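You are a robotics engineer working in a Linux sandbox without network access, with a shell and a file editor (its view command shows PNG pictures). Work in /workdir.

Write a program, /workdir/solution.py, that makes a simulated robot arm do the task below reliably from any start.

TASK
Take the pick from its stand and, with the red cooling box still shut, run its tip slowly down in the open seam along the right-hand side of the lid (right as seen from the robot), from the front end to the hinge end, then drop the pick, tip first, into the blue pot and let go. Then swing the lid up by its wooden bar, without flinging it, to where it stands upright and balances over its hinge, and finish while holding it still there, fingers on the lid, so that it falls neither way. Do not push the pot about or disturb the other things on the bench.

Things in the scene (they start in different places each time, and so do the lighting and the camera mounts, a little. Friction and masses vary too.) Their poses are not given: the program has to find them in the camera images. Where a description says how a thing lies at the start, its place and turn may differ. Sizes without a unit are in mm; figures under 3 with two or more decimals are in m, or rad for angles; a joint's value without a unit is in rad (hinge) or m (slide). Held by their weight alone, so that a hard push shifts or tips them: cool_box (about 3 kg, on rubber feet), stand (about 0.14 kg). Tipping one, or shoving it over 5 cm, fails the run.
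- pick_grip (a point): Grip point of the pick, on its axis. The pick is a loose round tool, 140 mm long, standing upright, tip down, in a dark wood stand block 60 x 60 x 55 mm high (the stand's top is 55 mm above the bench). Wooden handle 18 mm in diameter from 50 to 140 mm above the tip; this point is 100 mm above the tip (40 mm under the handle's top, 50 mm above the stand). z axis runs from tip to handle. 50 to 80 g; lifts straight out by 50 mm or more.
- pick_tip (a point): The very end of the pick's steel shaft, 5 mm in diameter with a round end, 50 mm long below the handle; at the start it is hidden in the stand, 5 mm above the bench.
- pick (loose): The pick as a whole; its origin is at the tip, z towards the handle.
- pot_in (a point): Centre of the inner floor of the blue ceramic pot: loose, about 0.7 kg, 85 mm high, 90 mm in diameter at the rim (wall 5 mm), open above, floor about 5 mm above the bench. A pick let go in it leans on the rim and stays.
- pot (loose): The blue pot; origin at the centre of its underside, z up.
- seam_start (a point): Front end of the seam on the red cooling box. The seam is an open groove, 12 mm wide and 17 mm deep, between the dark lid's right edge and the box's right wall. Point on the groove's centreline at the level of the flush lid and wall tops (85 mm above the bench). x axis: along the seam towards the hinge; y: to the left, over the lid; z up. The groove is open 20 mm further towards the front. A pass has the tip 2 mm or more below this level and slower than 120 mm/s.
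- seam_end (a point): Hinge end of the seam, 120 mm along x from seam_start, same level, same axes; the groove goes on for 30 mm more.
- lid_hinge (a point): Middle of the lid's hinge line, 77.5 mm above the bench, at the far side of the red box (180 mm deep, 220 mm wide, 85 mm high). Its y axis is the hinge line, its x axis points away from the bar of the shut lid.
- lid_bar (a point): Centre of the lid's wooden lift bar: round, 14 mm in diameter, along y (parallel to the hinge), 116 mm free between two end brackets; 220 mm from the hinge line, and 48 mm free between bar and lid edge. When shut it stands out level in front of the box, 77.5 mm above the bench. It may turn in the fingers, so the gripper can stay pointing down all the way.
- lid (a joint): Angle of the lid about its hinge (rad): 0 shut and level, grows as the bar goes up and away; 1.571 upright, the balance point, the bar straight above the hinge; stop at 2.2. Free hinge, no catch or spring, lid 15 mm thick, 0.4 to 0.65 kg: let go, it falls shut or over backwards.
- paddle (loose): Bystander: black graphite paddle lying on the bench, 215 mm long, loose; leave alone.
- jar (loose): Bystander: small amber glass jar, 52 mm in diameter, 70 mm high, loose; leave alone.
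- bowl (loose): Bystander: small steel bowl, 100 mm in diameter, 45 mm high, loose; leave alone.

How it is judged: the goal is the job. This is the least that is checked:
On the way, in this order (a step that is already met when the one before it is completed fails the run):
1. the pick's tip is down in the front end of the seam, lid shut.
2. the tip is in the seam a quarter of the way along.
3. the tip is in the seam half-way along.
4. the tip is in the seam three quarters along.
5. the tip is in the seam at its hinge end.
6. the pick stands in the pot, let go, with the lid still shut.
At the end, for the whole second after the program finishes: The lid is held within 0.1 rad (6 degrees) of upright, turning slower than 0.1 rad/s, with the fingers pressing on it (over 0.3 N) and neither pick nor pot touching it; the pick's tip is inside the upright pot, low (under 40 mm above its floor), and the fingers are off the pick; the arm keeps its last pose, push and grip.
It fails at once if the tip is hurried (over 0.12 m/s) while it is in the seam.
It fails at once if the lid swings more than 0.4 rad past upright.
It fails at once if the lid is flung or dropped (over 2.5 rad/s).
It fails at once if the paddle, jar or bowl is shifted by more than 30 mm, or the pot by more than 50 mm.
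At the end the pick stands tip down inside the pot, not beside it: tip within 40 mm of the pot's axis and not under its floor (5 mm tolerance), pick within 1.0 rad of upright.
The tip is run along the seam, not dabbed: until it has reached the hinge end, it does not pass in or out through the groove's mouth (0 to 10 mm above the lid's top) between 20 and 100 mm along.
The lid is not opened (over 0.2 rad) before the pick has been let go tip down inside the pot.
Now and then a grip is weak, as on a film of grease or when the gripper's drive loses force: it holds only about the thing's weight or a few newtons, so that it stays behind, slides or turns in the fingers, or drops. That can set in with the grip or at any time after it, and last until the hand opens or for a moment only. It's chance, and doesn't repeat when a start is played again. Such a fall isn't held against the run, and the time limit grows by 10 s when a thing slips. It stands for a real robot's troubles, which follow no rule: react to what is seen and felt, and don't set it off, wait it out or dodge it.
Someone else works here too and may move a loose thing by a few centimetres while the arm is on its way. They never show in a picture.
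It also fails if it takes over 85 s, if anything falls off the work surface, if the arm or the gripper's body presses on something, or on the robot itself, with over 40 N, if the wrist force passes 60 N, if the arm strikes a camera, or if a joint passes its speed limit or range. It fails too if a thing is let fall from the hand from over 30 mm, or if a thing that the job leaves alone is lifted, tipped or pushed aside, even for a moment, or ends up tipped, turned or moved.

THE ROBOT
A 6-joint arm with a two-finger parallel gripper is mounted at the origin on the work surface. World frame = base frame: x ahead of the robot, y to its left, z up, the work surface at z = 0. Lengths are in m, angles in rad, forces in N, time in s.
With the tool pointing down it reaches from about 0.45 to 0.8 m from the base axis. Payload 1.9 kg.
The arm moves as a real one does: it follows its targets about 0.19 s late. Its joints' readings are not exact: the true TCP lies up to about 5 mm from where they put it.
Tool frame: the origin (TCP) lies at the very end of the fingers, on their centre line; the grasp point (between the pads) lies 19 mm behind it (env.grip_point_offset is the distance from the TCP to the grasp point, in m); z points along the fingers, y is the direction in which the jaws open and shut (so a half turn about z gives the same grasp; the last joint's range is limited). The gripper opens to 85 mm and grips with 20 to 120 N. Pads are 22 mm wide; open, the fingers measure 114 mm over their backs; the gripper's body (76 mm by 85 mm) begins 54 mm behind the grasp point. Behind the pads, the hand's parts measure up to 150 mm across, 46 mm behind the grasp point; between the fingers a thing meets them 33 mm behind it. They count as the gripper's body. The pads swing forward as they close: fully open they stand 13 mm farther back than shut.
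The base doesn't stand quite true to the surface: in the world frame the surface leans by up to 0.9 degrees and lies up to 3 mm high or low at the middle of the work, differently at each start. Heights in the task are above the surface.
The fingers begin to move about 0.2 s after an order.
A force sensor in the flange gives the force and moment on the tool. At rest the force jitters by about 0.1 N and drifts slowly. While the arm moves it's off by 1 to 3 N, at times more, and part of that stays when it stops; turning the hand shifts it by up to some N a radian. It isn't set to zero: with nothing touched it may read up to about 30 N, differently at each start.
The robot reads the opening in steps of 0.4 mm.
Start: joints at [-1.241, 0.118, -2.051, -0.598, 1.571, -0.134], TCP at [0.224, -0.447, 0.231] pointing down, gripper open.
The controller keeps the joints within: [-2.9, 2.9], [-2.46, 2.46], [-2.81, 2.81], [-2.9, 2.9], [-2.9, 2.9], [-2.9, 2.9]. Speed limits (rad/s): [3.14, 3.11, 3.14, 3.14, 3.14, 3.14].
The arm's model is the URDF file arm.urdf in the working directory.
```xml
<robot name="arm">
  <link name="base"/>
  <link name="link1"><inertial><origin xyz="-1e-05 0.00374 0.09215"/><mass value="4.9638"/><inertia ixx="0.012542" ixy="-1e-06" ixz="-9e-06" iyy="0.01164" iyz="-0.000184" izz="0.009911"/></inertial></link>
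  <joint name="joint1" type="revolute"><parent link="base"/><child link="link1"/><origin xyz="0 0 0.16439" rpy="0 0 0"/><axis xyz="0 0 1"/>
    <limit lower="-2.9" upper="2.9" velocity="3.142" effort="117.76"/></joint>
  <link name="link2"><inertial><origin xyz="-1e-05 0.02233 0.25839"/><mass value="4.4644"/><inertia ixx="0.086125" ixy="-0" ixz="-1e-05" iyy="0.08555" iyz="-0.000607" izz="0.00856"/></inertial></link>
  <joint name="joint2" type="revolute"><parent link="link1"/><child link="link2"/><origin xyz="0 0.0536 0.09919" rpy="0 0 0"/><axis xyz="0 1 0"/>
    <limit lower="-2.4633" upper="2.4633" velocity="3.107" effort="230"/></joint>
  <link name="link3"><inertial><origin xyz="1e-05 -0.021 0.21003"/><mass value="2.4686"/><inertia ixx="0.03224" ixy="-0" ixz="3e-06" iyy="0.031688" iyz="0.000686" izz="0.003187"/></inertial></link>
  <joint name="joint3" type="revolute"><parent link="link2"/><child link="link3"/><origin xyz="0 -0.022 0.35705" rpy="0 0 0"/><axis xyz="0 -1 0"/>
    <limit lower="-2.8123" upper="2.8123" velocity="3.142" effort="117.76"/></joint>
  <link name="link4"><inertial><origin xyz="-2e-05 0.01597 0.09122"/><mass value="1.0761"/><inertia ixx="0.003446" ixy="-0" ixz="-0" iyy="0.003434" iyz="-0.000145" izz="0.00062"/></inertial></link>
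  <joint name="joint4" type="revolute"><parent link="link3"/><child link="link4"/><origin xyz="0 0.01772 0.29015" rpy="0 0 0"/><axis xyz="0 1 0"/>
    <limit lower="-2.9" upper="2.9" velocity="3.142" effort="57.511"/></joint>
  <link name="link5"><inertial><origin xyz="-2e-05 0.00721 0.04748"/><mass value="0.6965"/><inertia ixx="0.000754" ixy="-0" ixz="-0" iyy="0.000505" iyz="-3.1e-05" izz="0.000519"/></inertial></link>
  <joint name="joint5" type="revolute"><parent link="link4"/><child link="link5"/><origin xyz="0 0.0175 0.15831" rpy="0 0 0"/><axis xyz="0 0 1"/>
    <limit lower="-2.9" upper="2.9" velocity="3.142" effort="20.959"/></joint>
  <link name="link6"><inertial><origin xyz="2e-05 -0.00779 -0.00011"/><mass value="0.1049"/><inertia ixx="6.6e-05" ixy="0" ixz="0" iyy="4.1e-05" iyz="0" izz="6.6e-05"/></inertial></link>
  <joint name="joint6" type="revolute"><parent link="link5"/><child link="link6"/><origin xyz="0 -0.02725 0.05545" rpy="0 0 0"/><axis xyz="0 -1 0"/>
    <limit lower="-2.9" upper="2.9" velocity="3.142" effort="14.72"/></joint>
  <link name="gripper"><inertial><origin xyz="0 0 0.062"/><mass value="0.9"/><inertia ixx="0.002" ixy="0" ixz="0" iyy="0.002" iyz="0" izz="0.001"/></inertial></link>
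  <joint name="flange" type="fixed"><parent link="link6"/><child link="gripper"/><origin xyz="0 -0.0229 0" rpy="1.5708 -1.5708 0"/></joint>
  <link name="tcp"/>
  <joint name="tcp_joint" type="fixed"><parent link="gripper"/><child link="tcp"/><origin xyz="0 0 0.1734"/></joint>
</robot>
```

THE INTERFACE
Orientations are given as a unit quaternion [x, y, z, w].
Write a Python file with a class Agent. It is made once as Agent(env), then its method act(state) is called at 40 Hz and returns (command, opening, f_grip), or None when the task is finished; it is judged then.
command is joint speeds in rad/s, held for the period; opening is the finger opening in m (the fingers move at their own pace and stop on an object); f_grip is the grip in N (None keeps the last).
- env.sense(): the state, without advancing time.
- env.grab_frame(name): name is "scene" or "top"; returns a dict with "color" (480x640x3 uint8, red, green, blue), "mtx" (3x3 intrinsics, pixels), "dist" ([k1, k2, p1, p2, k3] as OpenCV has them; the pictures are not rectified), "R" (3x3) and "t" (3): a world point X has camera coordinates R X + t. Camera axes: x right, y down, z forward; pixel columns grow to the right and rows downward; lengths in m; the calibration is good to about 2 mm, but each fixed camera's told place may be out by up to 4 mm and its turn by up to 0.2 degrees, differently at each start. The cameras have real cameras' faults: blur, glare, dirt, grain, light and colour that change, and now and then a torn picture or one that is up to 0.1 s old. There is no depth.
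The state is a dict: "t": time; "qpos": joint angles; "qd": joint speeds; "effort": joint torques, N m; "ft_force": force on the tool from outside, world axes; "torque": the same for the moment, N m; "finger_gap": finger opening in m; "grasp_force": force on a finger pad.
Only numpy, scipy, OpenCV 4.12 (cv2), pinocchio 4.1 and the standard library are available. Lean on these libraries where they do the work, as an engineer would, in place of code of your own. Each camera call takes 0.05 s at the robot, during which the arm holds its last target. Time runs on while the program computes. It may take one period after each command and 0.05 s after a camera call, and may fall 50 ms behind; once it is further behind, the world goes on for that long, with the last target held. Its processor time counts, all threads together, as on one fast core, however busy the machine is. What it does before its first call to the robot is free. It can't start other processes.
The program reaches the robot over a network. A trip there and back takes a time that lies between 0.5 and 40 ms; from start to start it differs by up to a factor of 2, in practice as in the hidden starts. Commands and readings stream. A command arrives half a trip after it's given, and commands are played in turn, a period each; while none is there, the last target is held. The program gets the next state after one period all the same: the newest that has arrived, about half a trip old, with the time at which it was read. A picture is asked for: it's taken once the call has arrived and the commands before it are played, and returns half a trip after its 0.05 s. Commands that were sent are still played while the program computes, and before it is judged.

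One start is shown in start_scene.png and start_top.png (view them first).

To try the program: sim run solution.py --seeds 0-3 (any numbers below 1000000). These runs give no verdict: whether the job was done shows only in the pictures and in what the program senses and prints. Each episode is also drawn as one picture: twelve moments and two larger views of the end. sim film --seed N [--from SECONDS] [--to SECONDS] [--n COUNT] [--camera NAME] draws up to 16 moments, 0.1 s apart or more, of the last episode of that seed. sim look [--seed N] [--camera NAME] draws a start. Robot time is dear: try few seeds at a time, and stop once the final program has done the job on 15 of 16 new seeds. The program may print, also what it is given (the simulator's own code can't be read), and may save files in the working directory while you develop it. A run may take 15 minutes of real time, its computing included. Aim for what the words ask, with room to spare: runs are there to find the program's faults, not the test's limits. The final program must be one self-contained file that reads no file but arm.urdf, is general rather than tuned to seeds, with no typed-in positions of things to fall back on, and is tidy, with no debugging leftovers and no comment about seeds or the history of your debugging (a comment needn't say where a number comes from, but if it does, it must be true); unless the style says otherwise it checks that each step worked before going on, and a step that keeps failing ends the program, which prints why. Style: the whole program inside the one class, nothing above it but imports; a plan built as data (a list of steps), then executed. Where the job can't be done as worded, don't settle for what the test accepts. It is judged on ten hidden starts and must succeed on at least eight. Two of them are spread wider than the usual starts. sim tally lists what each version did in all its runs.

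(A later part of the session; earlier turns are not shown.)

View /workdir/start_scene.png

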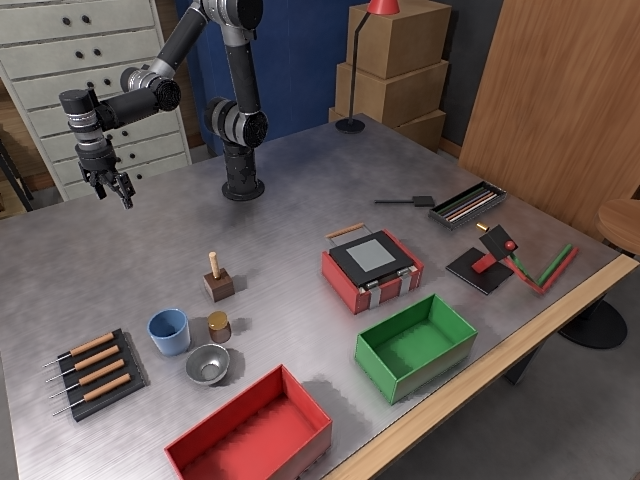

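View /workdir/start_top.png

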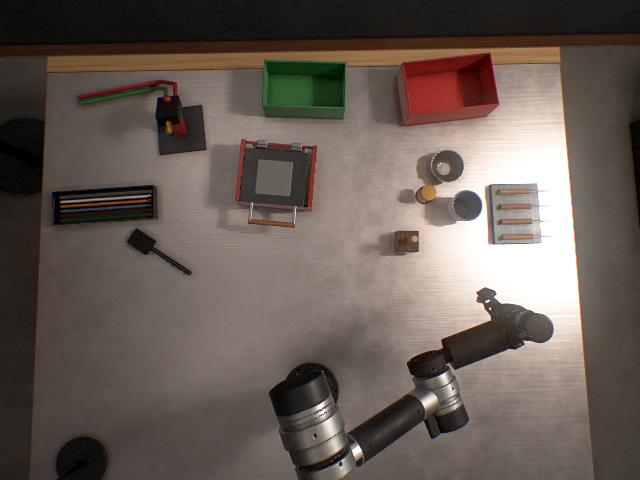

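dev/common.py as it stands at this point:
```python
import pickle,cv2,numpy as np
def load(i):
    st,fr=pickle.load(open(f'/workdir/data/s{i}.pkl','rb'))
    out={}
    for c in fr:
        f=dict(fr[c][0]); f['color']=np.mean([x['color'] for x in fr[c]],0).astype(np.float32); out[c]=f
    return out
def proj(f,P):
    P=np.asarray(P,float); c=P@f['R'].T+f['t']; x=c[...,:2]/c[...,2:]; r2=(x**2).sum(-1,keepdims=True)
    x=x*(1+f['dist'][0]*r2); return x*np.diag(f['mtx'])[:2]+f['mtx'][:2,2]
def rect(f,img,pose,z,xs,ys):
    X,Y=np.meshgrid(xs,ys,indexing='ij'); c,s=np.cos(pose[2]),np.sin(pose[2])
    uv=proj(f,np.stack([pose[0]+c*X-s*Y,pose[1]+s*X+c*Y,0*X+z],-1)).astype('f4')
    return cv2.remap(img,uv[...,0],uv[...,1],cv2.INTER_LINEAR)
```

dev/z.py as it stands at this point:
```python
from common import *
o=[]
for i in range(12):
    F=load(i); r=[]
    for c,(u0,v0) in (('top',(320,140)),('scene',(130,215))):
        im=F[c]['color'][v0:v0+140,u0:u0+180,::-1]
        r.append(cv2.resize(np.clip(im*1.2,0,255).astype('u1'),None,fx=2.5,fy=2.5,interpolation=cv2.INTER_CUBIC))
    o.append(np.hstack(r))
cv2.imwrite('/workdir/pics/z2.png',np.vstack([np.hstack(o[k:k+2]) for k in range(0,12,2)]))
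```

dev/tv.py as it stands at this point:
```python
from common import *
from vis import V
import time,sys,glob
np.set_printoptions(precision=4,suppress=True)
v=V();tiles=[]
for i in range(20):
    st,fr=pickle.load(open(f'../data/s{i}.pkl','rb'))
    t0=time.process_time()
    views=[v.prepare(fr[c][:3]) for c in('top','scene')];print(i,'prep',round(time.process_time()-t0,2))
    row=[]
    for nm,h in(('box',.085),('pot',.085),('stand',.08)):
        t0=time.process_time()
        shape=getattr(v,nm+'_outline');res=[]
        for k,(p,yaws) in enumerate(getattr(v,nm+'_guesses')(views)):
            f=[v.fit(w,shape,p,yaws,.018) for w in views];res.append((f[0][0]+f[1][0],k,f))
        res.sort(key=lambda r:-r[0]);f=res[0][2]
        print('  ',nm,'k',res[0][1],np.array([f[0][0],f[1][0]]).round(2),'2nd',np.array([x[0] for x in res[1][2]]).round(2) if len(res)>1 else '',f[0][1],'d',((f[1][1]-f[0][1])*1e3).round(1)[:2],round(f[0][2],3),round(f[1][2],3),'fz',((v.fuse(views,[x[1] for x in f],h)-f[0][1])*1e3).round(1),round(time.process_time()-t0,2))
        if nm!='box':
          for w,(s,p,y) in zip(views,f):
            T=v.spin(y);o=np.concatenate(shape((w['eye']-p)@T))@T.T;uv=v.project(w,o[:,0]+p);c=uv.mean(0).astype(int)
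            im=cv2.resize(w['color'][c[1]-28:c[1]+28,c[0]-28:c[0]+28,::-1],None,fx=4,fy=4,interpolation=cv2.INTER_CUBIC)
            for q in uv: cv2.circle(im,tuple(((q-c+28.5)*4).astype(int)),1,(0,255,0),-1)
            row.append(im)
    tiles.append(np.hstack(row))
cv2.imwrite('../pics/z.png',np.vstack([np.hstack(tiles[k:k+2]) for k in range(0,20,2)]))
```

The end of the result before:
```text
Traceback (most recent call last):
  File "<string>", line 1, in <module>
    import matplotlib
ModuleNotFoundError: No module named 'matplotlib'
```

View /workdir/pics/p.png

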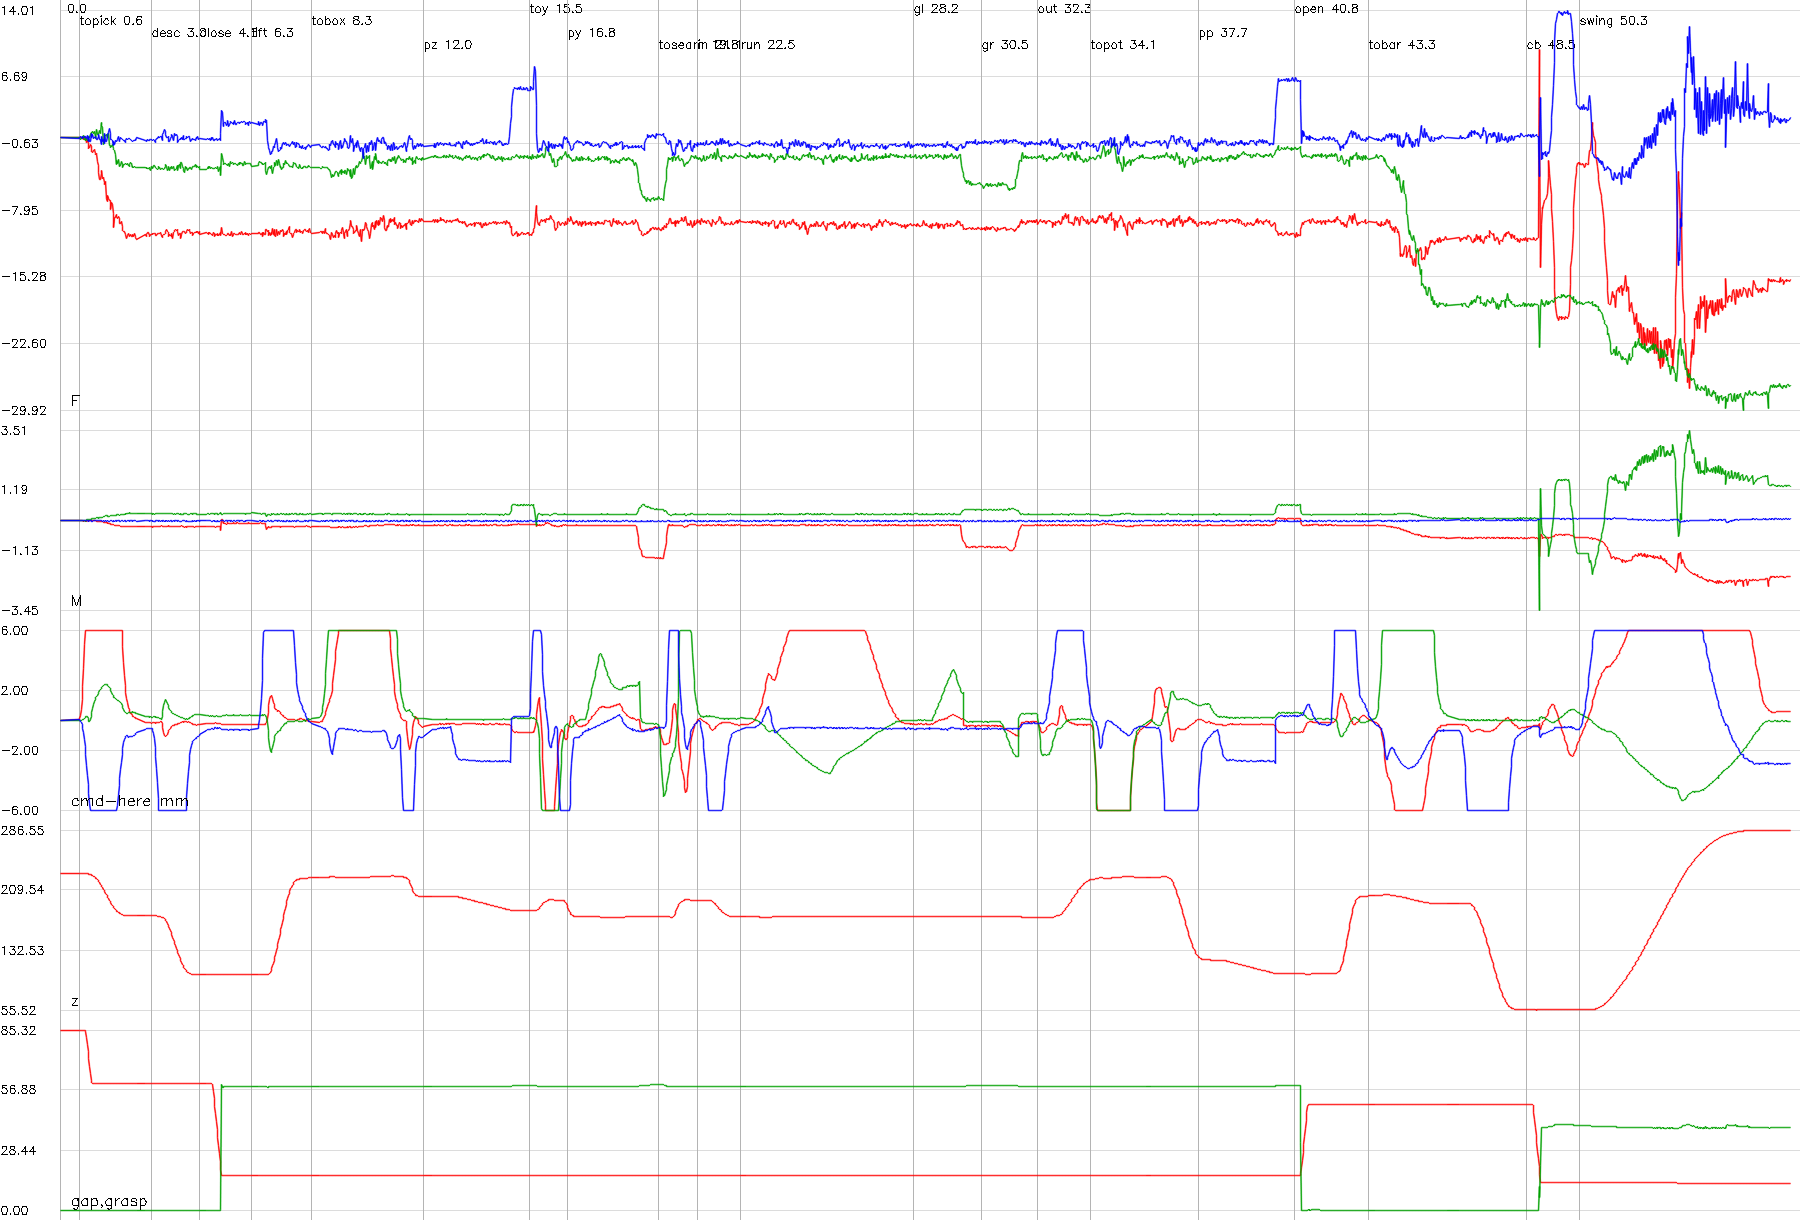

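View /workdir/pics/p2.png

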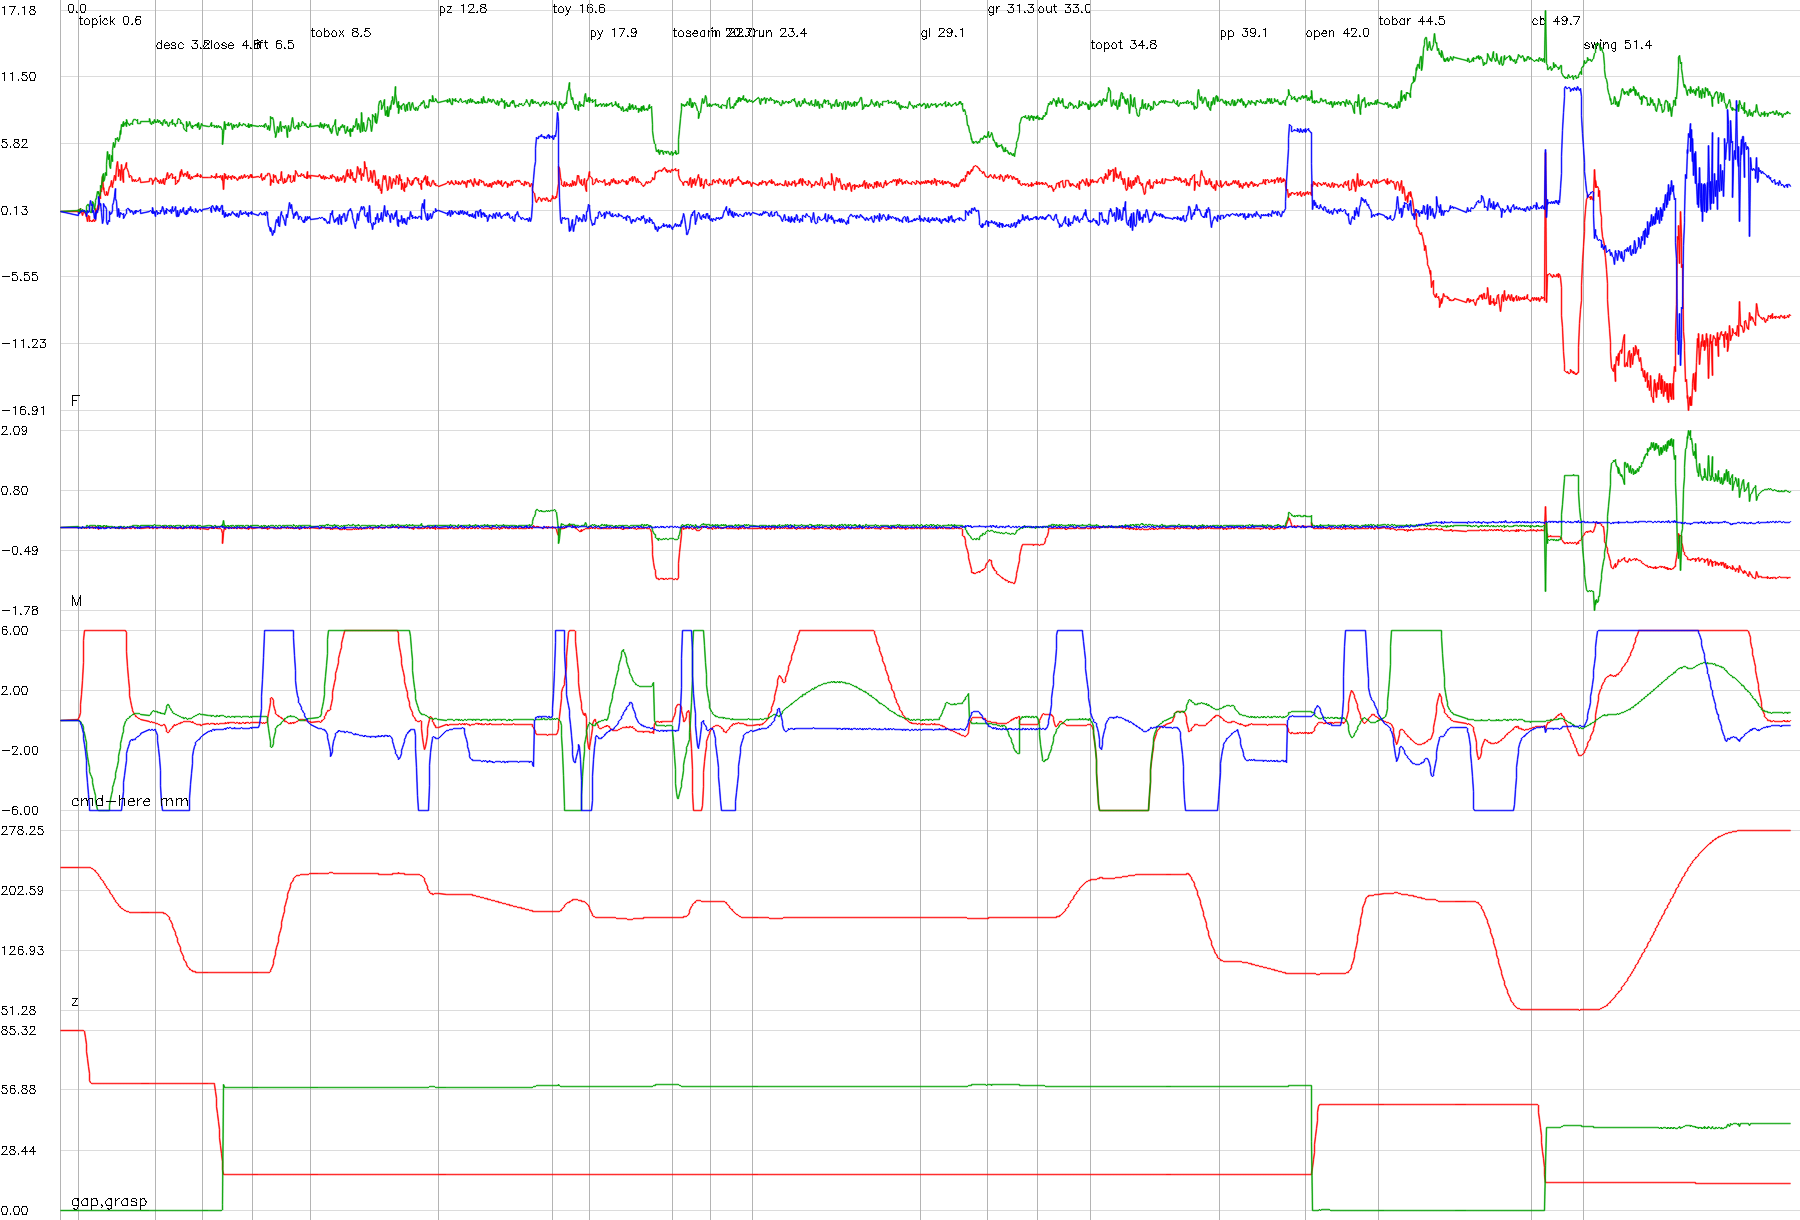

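```bash
cd /workdir/dev; cat > z.py <<'E'
from common import *
import pinocchio as pin,sys
m=pin.buildModelFromUrdf('../arm.urdf');d=m.createData()
o=[]
for s in('e0','e1'):
  log,pics=pickle.load(open(f'../data/{s}.pkl','rb'))
  for tag,f in pics[2:]:
    pin.framesForwardKinematics(m,d,f['q']);p=d.oMf[m.getFrameId('tcp')].translation
    if 'top' in tag[-3:] and 'bar' not in tag and 'swing' not in tag: continue
    print(tag,f['q'].round(2))
    c=proj(f,p-[0,0,.03]).astype(int);im=cv2.resize(f['color'][c[1]-60:c[1]+60,c[0]-50:c[0]+50,::-1],None,fx=3,fy=3,interpolation=cv2.INTER_CUBIC)
    cv2.putText(im,tag,(3,15),0,.5,(0,255,255));o.append(im)
cv2.imwrite('../pics/z.png',np.vstack([np.hstack(o[k:k+6]) for k in range(0,24,6)]))
E
python z.py; python pl.py e0 48 60
```

View /workdir/pics/z.png

View /workdir/pics/p.png

```text
topickscene [-0.9   0.51 -1.71 -0.65  1.57 -0.78]
descscene [-0.89  0.66 -1.78 -0.87  1.57 -0.78]
closescene [-0.89  0.66 -1.78 -0.87  1.57 -0.78]
liftscene [-0.89  0.44 -1.63 -0.5   1.57 -0.78]
toboxscene [-0.18  0.26 -2.   -0.69  1.57  0.07]
inscene [-0.23  0.28 -2.09 -0.8   1.57  0.01]
topotscene [-0.56  0.29 -1.85 -0.57  1.57 -0.31]
openscene [-0.56  0.34 -1.88 -0.65  1.57 -0.31]
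tobarscene [-0.03  0.14 -2.21 -0.77  1.57 -1.35]
tobartop [-0.03  0.14 -2.21 -0.77  1.57 -1.35]
swingscene [-0.1   0.54 -1.25 -0.22  1.57 -1.42]
swingtop [-0.1   0.54 -1.25 -0.22  1.57 -1.42]
topickscene [-0.89  0.63 -1.5  -0.56  1.57 -0.86]
descscene [-0.89  0.76 -1.57 -0.77  1.57 -0.86]
closescene [-0.89  0.76 -1.57 -0.77  1.57 -0.86]
liftscene [-0.89  0.56 -1.43 -0.42  1.57 -0.86]
toboxscene [-0.07  0.34 -1.89 -0.67  1.57 -0.29]
inscene [-0.12  0.39 -1.96 -0.78  1.57 -0.35]
topotscene [-0.55  0.19 -2.   -0.62  1.57 -0.78]
openscene [-0.55  0.24 -2.05 -0.71  1.57 -0.78]
tobarscene [ 0.02  0.15 -2.2  -0.79  1.57 -1.78]
tobartop [ 0.02  0.15 -2.2  -0.79  1.57 -1.78]
swingscene [ 0.08  0.58 -1.2  -0.21  1.57 -1.71]
swingtop [ 0.08  0.58 -1.2  -0.21  1.57 -1.71]
```

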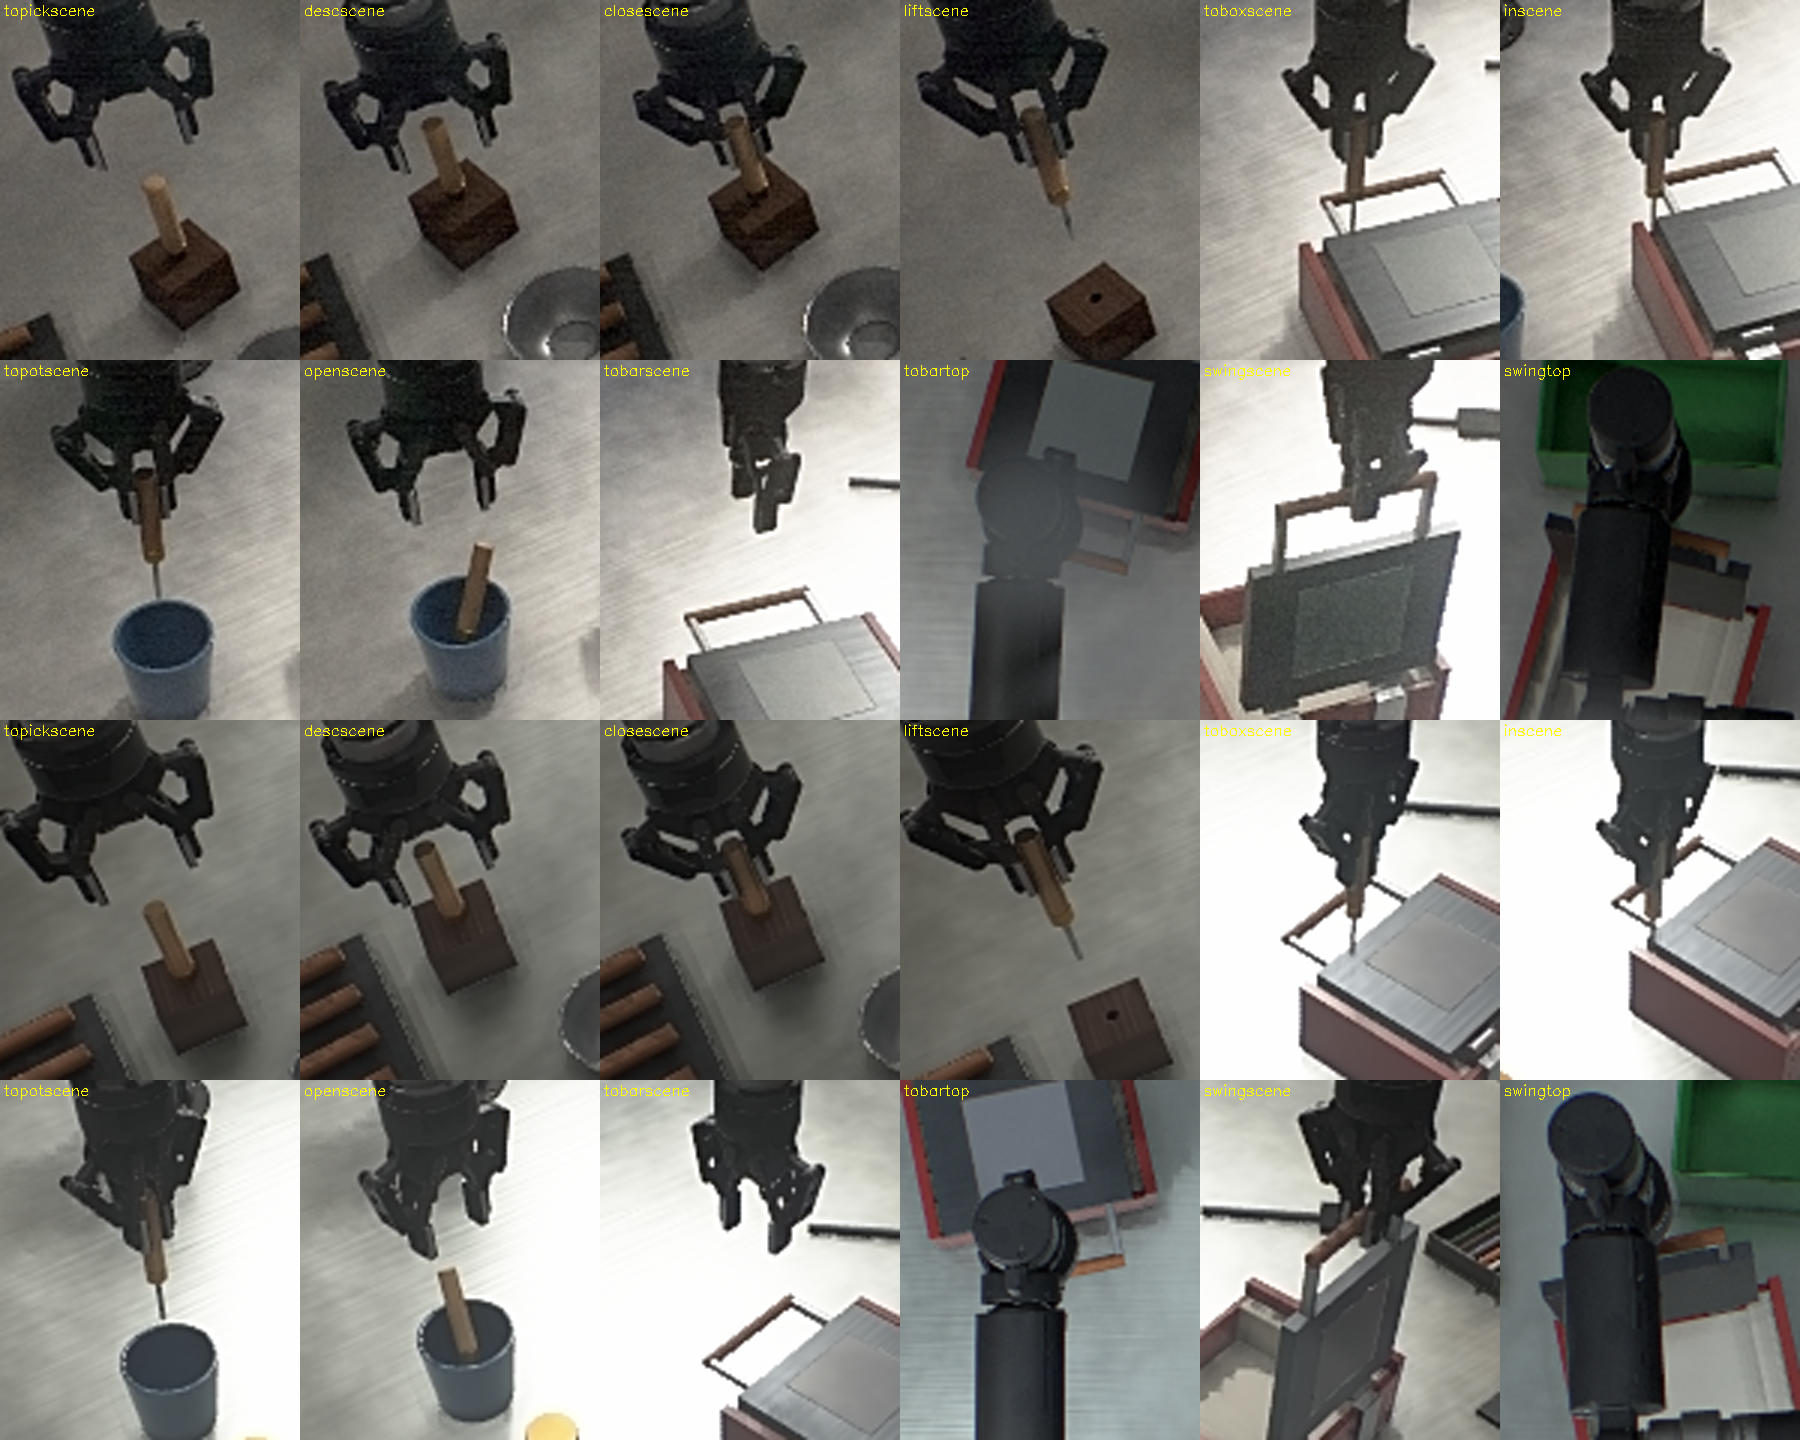

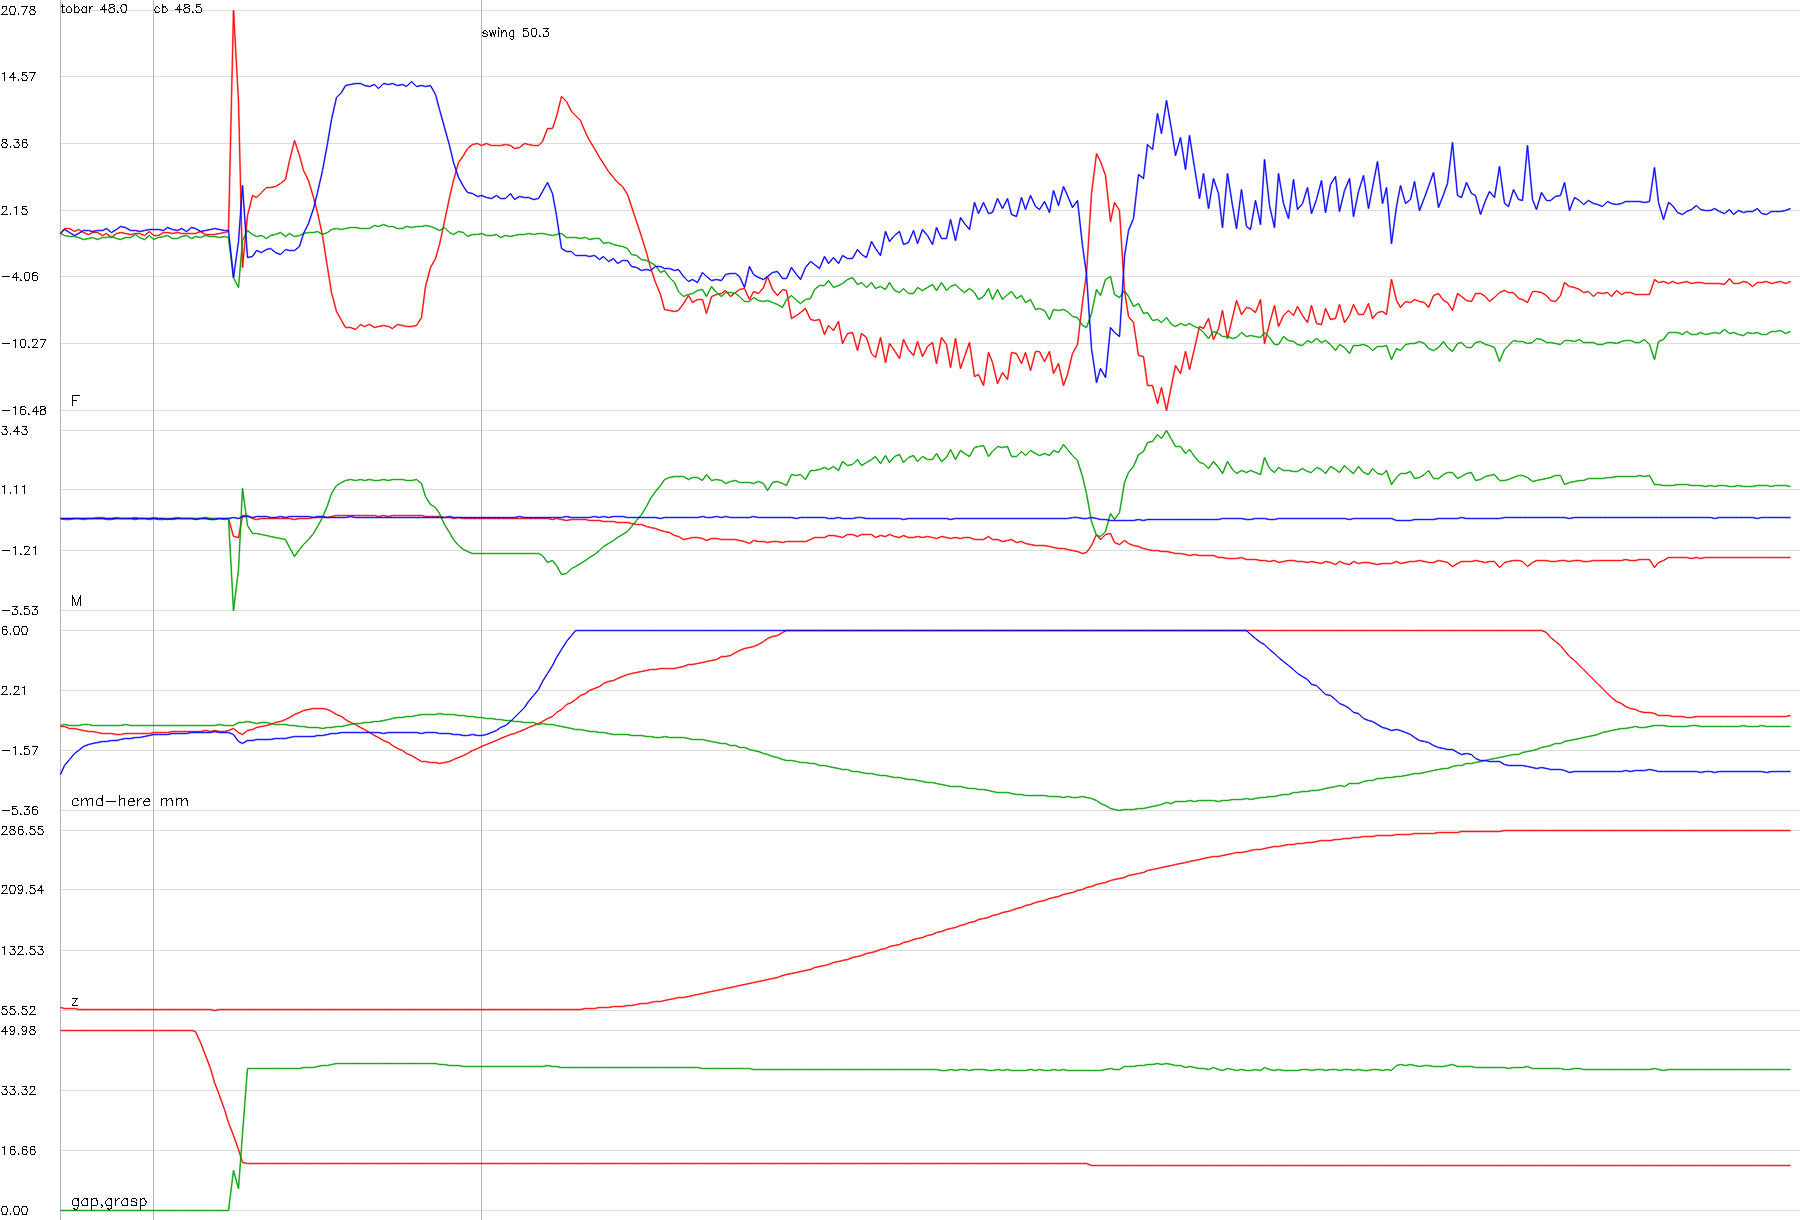

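```bash
cd /workdir; sim film --seed 2 --from 44.9 --to 48.1 --n 16
```

```text
picture: /workdir/pics/part_0_2.png
```

View /workdir/pics/part_0_2.png

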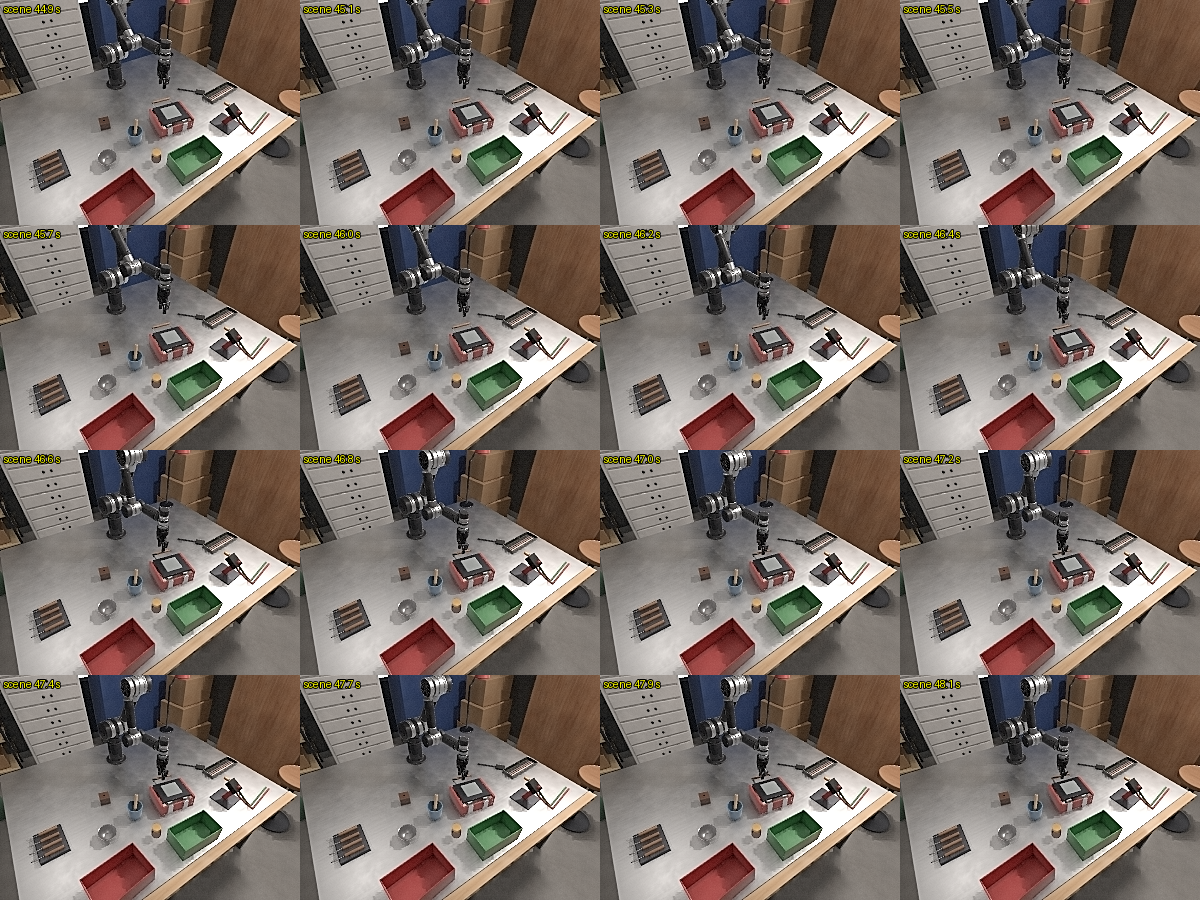

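```bash
cd /workdir/dev; cat vis.py ex.py > /tmp/x.py; cd ..; cat > /tmp/k.py <<'E'
exec(open('/tmp/x.py').read())
np.set_printoptions(precision=3,suppress=True)
class E:
    def sense(s): return dict(qpos=np.array([-1.241,0.118,-2.051,-0.598,1.571,-0.134]))
a=Agent(E())
for q in ([0,.2,-2,-.63,1.571,0],[0,.2,-2,.94,-1.571,0],[0,0,-1.571,1.571,-1.571,0]):
    print(q,*a.fk(np.array(q,float)),sep='\n')
F=np.diag([1,-1,-1.])
for b,yaw in((np.pi/2,0),(-np.pi/2,np.pi)):
  for p in([.4,0,.12],[.72,0,.18],[.5,0,.3]):
    R=a.spin(yaw)@F@Rotation.from_euler('y',b).as_matrix();print(b,p,a.ik(np.array(p),R,np.array([0,0,-1.571,1.571,-1.571,0])))
E
python /tmp/k.py
```

```text
[0, 0.2, -2, -0.63, 1.571, 0]
[0.519 0.067 0.219]
[[ 1.    -0.     0.001]
 [-0.    -1.     0.   ]
 [ 0.001 -0.    -1.   ]]
[0, 0.2, -2, 0.94, -1.571, 0]
[0.529 0.067 0.229]
[[ 0.002 -0.     1.   ]
 [ 0.     1.     0.   ]
 [-1.     0.     0.002]]
[0, 0, -1.571, 1.571, -1.571, 0]
[0.514 0.067 0.407]
[[-0. -0.  1.]
 [ 0.  1.  0.]
 [-1.  0. -0.]]
1.5707963267948966 [0.4, 0, 0.12] [-0.388  0.225 -2.624  0.292 -1.959  3.142]
1.5707963267948966 [0.72, 0, 0.18] [-0.135  0.724 -1.341  1.077 -1.706  3.142]
1.5707963267948966 [0.5, 0, 0.3] [-0.244 -0.004 -1.952  1.194 -1.815  3.142]
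-1.5707963267948966 [0.4, 0, 0.12] [-0.388  0.225 -2.624  0.292 -1.959 -0.   ]
-1.5707963267948966 [0.72, 0, 0.18] [-0.135  0.724 -1.341  1.077 -1.706 -0.   ]
-1.5707963267948966 [0.5, 0, 0.3] [-0.244 -0.004 -1.952  1.194 -1.815 -0.   ]
```

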